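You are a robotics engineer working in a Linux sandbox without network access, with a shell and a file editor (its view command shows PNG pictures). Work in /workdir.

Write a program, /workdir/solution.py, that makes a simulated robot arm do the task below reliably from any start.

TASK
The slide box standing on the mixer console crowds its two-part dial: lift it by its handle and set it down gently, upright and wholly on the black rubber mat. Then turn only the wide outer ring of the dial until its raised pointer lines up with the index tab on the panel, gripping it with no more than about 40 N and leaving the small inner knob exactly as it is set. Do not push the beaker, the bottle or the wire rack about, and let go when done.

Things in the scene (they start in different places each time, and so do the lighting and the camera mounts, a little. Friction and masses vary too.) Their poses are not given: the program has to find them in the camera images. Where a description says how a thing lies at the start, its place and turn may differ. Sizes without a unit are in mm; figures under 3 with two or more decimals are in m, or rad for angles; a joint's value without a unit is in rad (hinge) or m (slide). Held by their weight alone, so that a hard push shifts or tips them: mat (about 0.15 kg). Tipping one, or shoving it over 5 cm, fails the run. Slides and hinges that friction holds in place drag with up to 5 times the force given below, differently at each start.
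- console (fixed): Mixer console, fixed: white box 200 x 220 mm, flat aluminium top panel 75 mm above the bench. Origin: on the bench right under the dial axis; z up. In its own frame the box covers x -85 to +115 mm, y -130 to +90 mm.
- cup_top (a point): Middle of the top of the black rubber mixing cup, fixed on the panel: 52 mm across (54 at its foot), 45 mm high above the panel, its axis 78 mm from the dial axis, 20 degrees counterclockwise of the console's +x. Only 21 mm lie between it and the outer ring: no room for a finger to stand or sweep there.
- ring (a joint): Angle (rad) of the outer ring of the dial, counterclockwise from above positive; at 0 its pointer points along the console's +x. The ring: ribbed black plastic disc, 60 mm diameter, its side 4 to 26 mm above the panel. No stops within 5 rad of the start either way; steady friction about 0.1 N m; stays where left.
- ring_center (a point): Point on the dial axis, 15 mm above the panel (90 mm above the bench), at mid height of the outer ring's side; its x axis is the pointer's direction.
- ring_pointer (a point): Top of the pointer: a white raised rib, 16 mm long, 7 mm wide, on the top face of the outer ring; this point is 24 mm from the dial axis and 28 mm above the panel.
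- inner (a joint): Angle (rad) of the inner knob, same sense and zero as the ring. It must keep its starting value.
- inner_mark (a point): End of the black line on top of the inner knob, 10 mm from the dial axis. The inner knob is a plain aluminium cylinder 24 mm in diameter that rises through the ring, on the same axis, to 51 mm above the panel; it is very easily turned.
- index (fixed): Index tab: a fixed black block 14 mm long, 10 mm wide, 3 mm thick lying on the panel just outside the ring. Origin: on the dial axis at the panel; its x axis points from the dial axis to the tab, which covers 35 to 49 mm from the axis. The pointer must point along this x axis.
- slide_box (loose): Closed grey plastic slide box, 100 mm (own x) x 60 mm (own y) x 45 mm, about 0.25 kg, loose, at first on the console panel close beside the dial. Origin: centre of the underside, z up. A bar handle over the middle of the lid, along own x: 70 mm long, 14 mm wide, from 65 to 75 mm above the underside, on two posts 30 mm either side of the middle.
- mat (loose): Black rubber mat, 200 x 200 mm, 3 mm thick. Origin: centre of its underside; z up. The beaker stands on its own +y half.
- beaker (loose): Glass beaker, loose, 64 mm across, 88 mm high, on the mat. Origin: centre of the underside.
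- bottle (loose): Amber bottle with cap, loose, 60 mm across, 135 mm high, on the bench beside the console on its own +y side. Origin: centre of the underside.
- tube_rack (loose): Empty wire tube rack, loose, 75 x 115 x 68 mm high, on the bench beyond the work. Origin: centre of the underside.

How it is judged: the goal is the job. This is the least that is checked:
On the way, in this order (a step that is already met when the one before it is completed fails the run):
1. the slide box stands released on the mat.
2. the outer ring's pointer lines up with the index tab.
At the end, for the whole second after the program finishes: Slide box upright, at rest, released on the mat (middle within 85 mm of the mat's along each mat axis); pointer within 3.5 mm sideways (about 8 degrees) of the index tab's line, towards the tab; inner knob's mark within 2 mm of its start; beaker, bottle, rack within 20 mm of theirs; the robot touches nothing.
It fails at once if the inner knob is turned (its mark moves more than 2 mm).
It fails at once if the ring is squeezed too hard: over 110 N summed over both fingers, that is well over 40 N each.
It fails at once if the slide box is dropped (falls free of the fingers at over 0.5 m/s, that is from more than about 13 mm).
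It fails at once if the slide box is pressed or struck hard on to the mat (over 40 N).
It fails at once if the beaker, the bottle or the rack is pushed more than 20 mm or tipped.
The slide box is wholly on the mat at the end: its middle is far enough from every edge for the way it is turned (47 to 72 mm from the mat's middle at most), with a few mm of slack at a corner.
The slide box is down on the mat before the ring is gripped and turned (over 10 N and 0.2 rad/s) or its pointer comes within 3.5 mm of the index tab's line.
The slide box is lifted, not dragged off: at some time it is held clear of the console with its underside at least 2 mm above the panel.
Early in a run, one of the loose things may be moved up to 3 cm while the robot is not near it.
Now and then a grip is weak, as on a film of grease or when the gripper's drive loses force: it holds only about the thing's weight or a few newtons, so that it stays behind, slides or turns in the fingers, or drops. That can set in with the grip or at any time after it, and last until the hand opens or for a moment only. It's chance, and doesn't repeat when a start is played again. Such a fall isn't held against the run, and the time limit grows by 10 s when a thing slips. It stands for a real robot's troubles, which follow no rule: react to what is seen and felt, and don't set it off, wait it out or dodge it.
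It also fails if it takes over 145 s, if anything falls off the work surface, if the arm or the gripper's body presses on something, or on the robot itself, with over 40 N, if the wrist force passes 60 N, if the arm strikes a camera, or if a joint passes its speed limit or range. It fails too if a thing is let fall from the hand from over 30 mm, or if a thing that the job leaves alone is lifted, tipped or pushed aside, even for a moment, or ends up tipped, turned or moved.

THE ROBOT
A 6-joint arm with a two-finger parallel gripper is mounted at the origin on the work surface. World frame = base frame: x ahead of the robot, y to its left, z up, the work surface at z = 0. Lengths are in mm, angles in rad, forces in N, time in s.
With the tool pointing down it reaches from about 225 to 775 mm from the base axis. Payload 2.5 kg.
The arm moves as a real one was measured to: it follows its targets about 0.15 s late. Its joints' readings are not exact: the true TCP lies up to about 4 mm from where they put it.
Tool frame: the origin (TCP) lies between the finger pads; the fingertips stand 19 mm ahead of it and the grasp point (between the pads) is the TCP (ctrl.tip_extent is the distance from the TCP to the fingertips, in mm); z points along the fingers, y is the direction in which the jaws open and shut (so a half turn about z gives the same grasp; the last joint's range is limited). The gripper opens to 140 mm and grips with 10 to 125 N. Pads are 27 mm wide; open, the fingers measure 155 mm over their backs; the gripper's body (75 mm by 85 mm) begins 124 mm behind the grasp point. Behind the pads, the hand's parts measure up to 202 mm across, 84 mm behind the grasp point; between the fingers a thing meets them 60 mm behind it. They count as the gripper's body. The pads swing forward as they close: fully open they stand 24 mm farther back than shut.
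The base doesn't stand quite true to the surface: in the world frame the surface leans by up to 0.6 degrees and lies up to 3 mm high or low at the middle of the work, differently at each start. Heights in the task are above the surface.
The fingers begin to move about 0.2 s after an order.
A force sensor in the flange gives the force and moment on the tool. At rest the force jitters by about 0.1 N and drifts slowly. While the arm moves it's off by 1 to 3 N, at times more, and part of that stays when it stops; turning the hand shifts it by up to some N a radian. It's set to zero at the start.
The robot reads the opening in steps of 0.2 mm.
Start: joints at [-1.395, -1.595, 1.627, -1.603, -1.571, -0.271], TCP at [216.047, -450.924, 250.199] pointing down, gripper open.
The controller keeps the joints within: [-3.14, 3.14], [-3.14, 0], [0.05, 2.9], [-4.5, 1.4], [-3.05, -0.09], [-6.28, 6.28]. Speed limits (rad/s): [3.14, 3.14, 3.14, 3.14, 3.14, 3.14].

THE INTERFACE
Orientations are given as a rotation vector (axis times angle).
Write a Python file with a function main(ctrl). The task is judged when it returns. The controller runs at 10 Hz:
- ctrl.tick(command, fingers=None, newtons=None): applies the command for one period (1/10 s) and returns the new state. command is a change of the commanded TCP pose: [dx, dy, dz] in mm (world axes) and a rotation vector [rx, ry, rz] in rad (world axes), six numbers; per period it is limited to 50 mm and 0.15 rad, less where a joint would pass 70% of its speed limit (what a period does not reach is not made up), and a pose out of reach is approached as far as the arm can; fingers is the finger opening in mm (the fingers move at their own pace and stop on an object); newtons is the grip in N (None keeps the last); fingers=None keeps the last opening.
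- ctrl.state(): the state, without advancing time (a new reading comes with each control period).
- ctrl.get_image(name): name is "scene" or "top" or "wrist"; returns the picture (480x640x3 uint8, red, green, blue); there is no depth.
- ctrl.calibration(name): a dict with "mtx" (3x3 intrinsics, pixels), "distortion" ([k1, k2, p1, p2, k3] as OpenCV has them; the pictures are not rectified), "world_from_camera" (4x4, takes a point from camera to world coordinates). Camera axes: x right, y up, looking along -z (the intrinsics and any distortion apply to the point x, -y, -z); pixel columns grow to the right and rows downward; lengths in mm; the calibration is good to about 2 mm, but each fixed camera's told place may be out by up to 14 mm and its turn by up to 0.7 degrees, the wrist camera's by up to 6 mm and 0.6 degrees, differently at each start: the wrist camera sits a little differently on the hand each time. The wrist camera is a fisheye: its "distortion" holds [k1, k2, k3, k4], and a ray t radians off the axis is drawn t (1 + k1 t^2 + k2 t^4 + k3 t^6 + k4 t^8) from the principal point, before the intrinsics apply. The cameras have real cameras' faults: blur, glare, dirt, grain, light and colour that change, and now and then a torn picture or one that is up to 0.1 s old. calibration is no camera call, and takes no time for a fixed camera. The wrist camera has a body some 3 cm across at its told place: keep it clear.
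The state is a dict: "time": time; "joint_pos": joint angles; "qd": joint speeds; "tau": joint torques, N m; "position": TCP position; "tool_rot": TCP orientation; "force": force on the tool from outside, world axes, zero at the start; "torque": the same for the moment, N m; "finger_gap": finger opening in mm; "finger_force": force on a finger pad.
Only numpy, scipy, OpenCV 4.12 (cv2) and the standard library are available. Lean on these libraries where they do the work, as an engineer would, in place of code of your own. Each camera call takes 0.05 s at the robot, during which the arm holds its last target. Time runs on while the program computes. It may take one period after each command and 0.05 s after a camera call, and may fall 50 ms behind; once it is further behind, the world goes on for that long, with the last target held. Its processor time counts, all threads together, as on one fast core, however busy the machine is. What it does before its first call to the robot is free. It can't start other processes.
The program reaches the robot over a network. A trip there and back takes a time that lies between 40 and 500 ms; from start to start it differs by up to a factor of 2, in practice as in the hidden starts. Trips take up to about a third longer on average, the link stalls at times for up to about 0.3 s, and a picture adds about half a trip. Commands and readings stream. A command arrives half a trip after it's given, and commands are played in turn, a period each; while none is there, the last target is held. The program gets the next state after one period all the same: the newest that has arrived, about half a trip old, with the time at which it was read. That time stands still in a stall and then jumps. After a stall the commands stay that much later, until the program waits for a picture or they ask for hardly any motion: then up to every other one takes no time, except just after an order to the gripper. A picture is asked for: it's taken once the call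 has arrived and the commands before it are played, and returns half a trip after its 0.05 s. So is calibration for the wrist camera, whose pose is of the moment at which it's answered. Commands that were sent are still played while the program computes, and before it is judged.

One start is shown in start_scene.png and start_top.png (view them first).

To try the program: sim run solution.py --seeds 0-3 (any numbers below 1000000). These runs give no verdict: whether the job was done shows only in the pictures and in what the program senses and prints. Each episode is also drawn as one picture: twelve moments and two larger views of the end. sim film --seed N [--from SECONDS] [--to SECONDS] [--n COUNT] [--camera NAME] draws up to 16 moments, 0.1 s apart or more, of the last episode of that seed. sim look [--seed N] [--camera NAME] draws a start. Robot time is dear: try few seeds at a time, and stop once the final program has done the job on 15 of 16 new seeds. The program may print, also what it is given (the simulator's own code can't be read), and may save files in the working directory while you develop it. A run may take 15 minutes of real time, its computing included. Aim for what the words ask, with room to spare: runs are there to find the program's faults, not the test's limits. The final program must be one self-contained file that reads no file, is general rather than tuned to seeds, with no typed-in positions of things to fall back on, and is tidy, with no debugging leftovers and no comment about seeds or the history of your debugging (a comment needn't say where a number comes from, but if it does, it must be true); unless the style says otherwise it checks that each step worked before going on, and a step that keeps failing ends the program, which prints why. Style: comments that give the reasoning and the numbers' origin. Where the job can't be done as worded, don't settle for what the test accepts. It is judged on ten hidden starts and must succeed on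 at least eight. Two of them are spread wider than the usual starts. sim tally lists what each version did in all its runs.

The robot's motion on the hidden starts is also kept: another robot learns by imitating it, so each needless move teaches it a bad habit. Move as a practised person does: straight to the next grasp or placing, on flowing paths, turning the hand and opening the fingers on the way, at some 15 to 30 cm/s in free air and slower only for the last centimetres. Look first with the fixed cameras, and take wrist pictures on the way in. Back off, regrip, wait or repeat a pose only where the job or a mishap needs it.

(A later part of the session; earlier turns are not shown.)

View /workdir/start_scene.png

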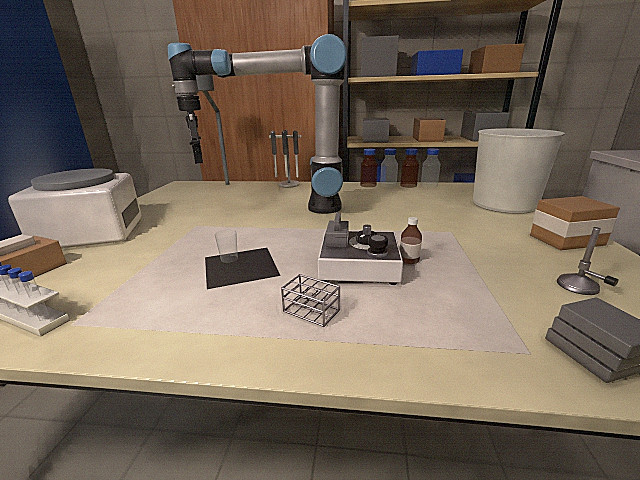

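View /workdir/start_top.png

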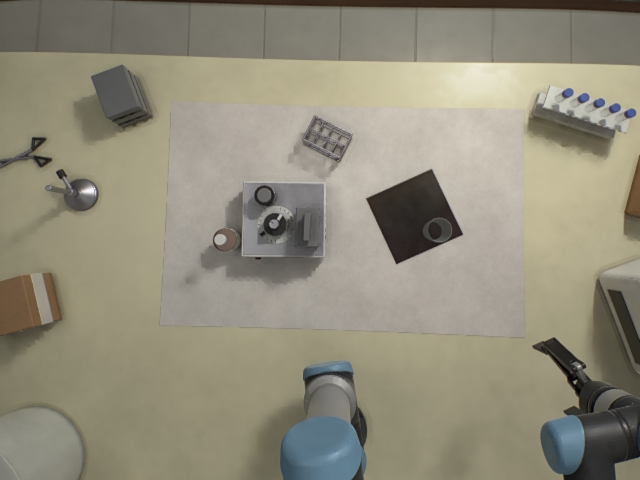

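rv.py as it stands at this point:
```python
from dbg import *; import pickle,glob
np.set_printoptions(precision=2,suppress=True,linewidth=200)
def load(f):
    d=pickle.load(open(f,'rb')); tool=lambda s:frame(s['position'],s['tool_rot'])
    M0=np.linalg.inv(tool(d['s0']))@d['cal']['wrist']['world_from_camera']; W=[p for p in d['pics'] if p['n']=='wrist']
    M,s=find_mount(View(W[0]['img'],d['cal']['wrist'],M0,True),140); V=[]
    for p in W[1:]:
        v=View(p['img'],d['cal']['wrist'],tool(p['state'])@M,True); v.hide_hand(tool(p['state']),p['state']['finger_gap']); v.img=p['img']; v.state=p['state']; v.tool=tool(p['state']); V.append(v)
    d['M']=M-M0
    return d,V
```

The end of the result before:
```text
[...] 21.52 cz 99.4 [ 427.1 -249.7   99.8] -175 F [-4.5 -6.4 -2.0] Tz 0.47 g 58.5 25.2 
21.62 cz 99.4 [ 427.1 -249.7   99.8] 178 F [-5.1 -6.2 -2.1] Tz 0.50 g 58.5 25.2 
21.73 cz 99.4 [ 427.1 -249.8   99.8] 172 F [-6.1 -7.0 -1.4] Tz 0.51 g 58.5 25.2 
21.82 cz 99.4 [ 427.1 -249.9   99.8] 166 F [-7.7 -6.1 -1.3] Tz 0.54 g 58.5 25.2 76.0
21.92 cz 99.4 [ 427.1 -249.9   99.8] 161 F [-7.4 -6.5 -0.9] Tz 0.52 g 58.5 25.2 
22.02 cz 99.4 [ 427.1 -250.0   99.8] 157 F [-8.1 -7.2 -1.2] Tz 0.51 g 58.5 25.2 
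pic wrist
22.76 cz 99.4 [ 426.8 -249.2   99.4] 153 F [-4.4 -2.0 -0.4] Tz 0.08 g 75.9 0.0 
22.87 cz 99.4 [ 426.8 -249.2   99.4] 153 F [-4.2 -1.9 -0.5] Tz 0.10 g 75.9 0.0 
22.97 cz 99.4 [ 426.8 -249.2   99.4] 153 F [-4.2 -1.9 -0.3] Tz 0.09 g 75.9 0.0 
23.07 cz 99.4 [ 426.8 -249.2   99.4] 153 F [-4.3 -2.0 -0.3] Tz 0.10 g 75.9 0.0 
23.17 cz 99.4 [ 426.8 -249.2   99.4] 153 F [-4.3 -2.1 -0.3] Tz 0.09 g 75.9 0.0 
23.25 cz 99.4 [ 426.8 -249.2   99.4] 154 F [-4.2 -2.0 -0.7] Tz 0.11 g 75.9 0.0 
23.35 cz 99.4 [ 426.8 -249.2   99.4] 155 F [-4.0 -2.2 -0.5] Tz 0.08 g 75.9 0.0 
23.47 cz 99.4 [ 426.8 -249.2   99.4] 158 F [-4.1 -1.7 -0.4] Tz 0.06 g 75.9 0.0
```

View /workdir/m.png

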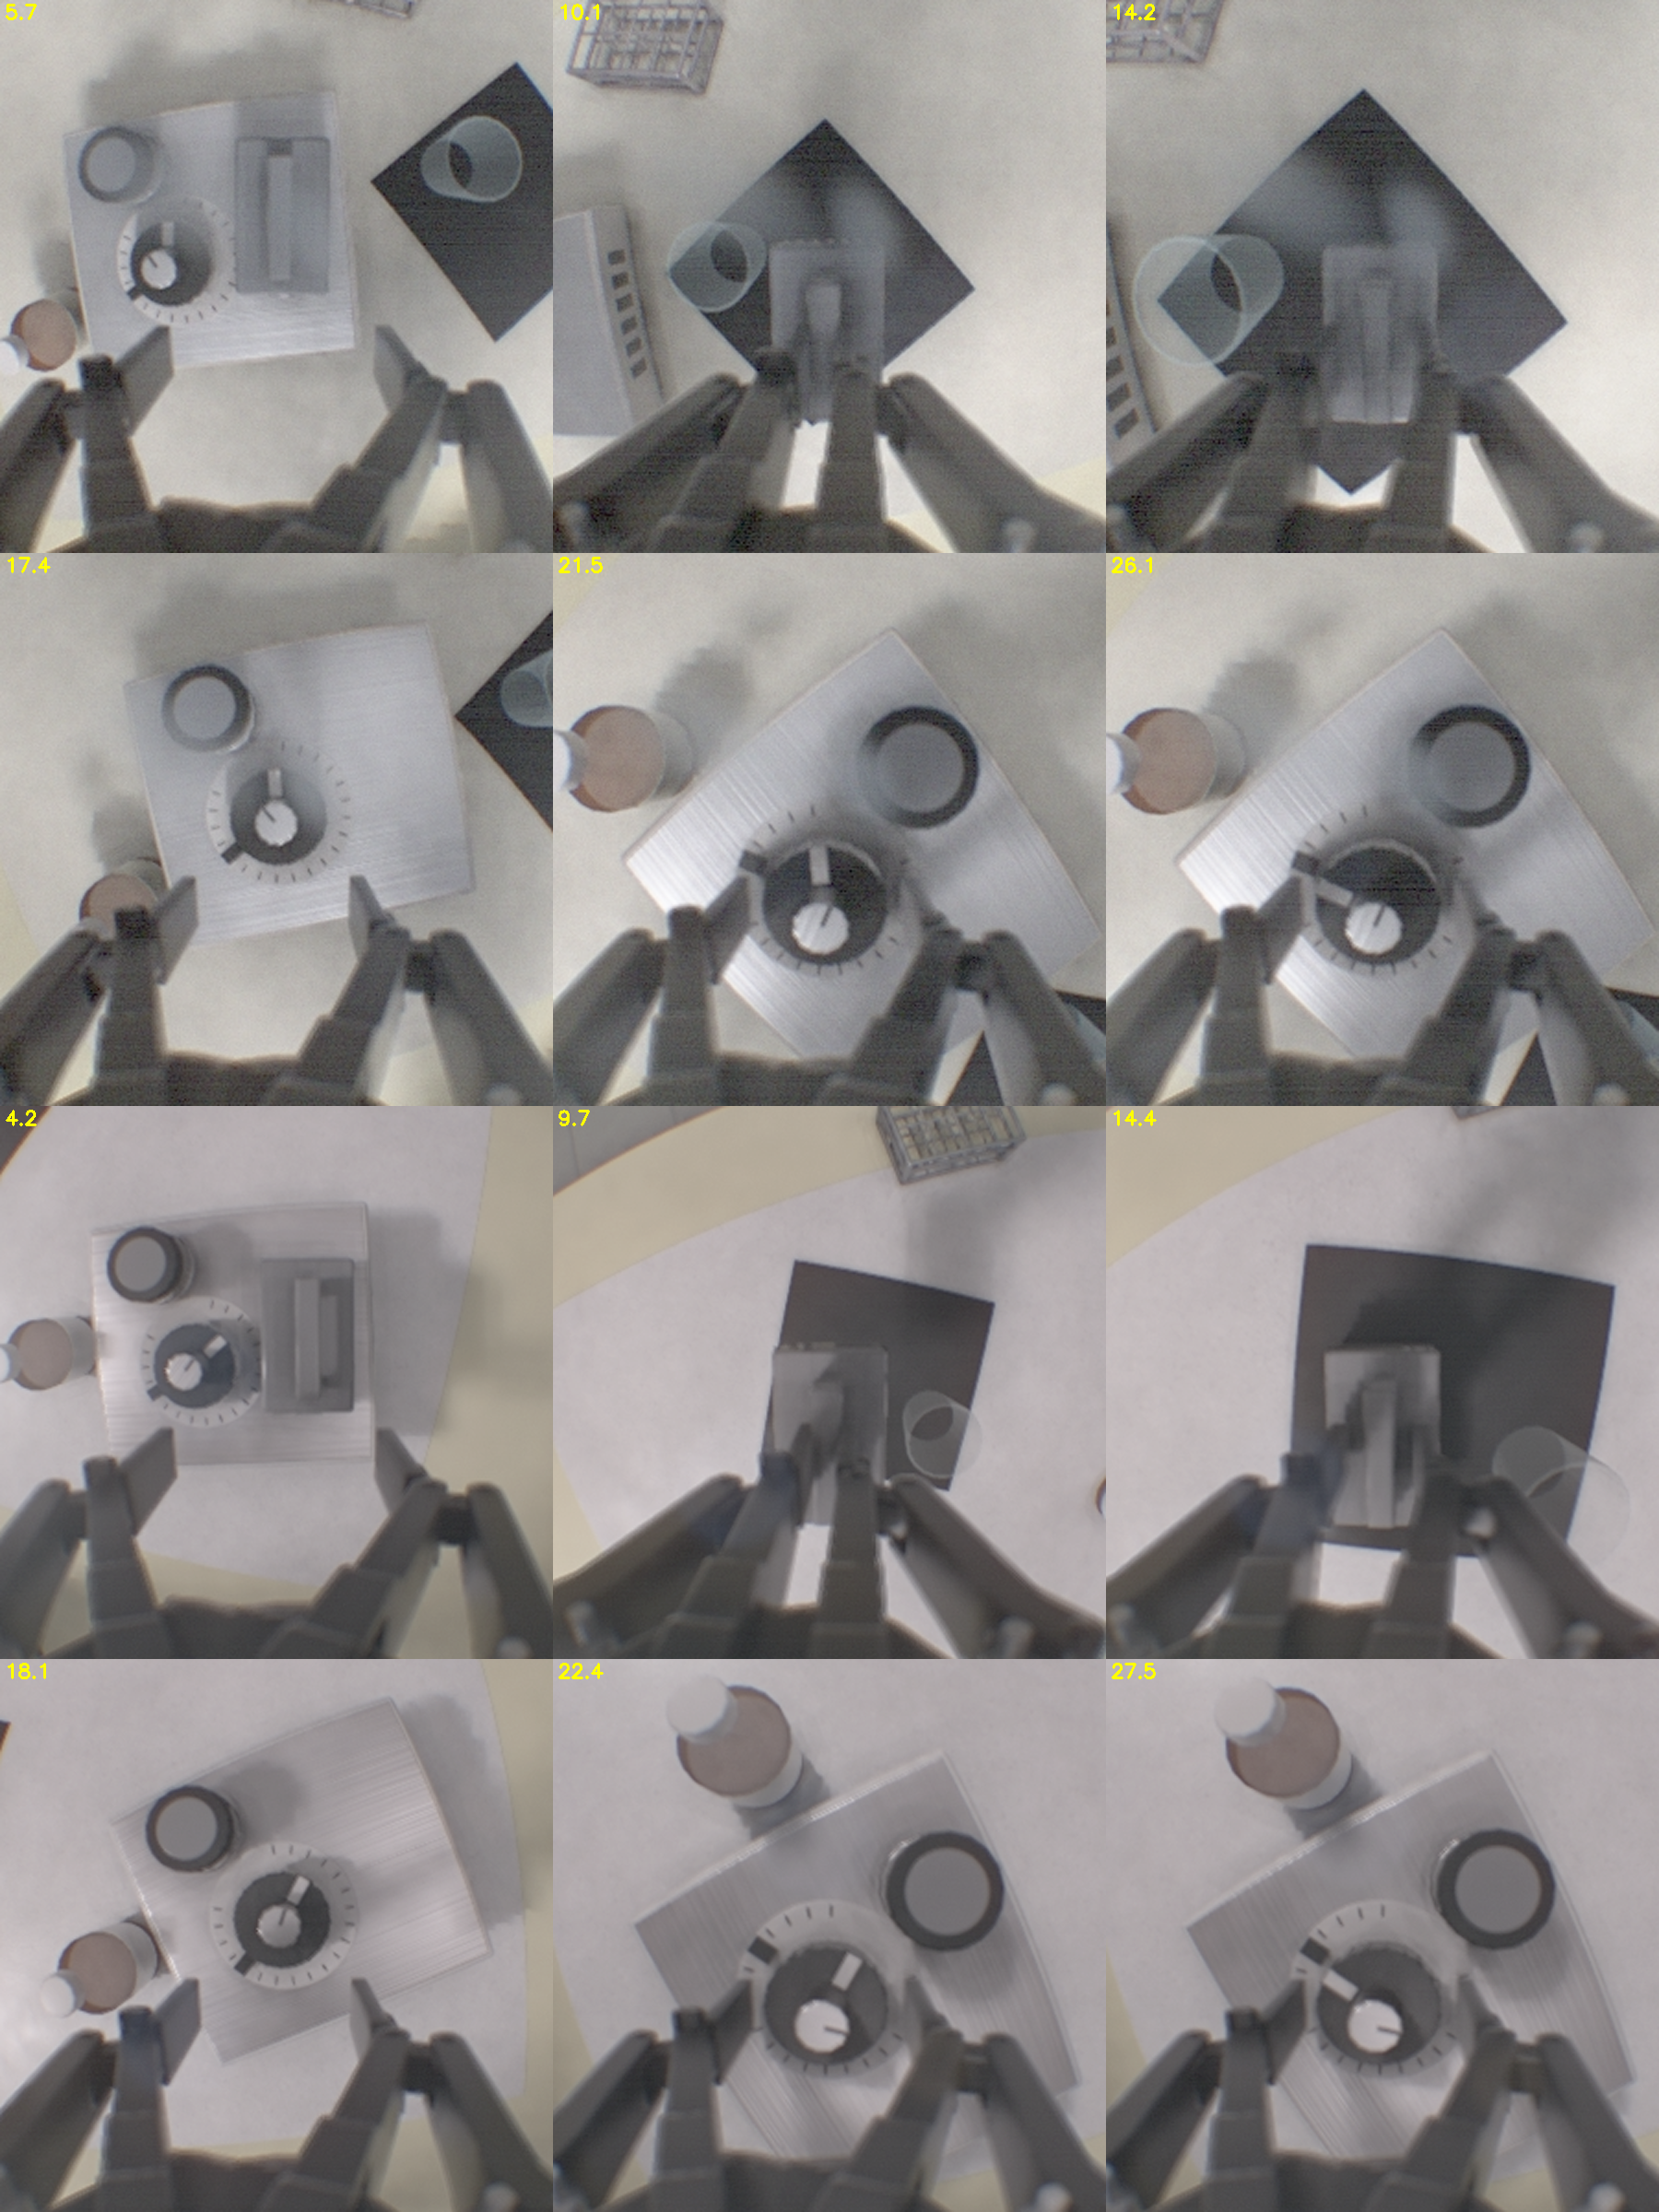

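```bash
cd /workdir; cat > t5.py <<'E'
from rv import *
ims=[]
for f in sorted(glob.glob('d/r_*'))[1:]:
    d,V=load(f)
    for v in V:
        if not 12<v.state['finger_gap']<15: continue
        yaw=np.arctan2(v.tool[1,0],v.tool[0,0]); p=np.r_[v.tool[:3,3]-[0,0,78],yaw]; out=[]
        for pol in (0,-1):
            mod=box_model(v.eye(p),pol); mod=mod[:4]+[e for e in mod[4:] if e[0,2]>1]
            place=lambda q:level(p)@frame(q)
            r=[fit(v,mod,place,[0,0,z0],0,np.array([3,.25,15]),(3,2,2)) for z0 in (0,-6,-12)]
            out+=[np.r_[q,s] for q,s in r]
        print(f[-10:],*out)
        im,o=crop(v.img,(295,260),60,4); draw(im,v,mod,place(out[0][:3]),o,4); ims.append(im)
mont(ims,3,'m.png')
E
python3 t5.py
```

View /workdir/m.png

```text
545921.pkl [ 2.09 -0.56  6.7   0.84] [ 2.08 -0.56  6.54  0.84] [ 2.07 -0.56  6.53  0.84] [ 2.11 -0.53  7.52  0.76] [ 2.15 -0.53  7.53  0.77] [ 2.14 -0.53  7.51  0.77]
733606.pkl [ 2.01 -0.47  6.32  0.76] [ 2.   -0.48  6.34  0.77] [ 2.01 -0.47  6.34  0.76] [ 2.09 -0.44  7.29  0.7 ] [ 2.1  -0.44  7.35  0.7 ] [ 2.07 -0.44  7.4   0.7 ]
120355.pkl [ 0.83 -0.29  3.55  0.66] [ 3.88 -0.3   3.58  0.86] [ 3.88 -0.3   3.57  0.86] [ 0.6  -0.29  3.49  0.66] [ 3.88 -0.3   3.54  0.84] [ 3.88 -0.3   3.54  0.84]
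124968.pkl [-0.76 -0.35  5.45  0.96] [-0.75 -0.35  5.55  0.96] [-0.75 -0.35  5.54  0.96] [-0.78 -0.36  5.24  0.94] [-0.77 -0.36  5.25  0.94] [-0.77 -0.36  5.25  0.96]
130944.pkl [ 2.16 -0.3   2.51  0.79] [ 2.21 -0.32  2.41  0.83] [ 2.22 -0.32  2.4   0.8 ] [ 2.18 -0.32  2.48  0.86] [ 2.19 -0.32  2.44  0.88] [ 2.18 -0.33  2.42  0.84]
134671.pkl [ 0.76 -0.51  5.79  0.69] [ 1.35 -0.53  6.14  0.69] [ 1.86 -0.55  6.51  0.69] [ 0.53 -0.55  6.    0.61] [ 1.14 -0.54  5.97  0.61] [ 1.89 -0.54  6.05  0.6 ]
```

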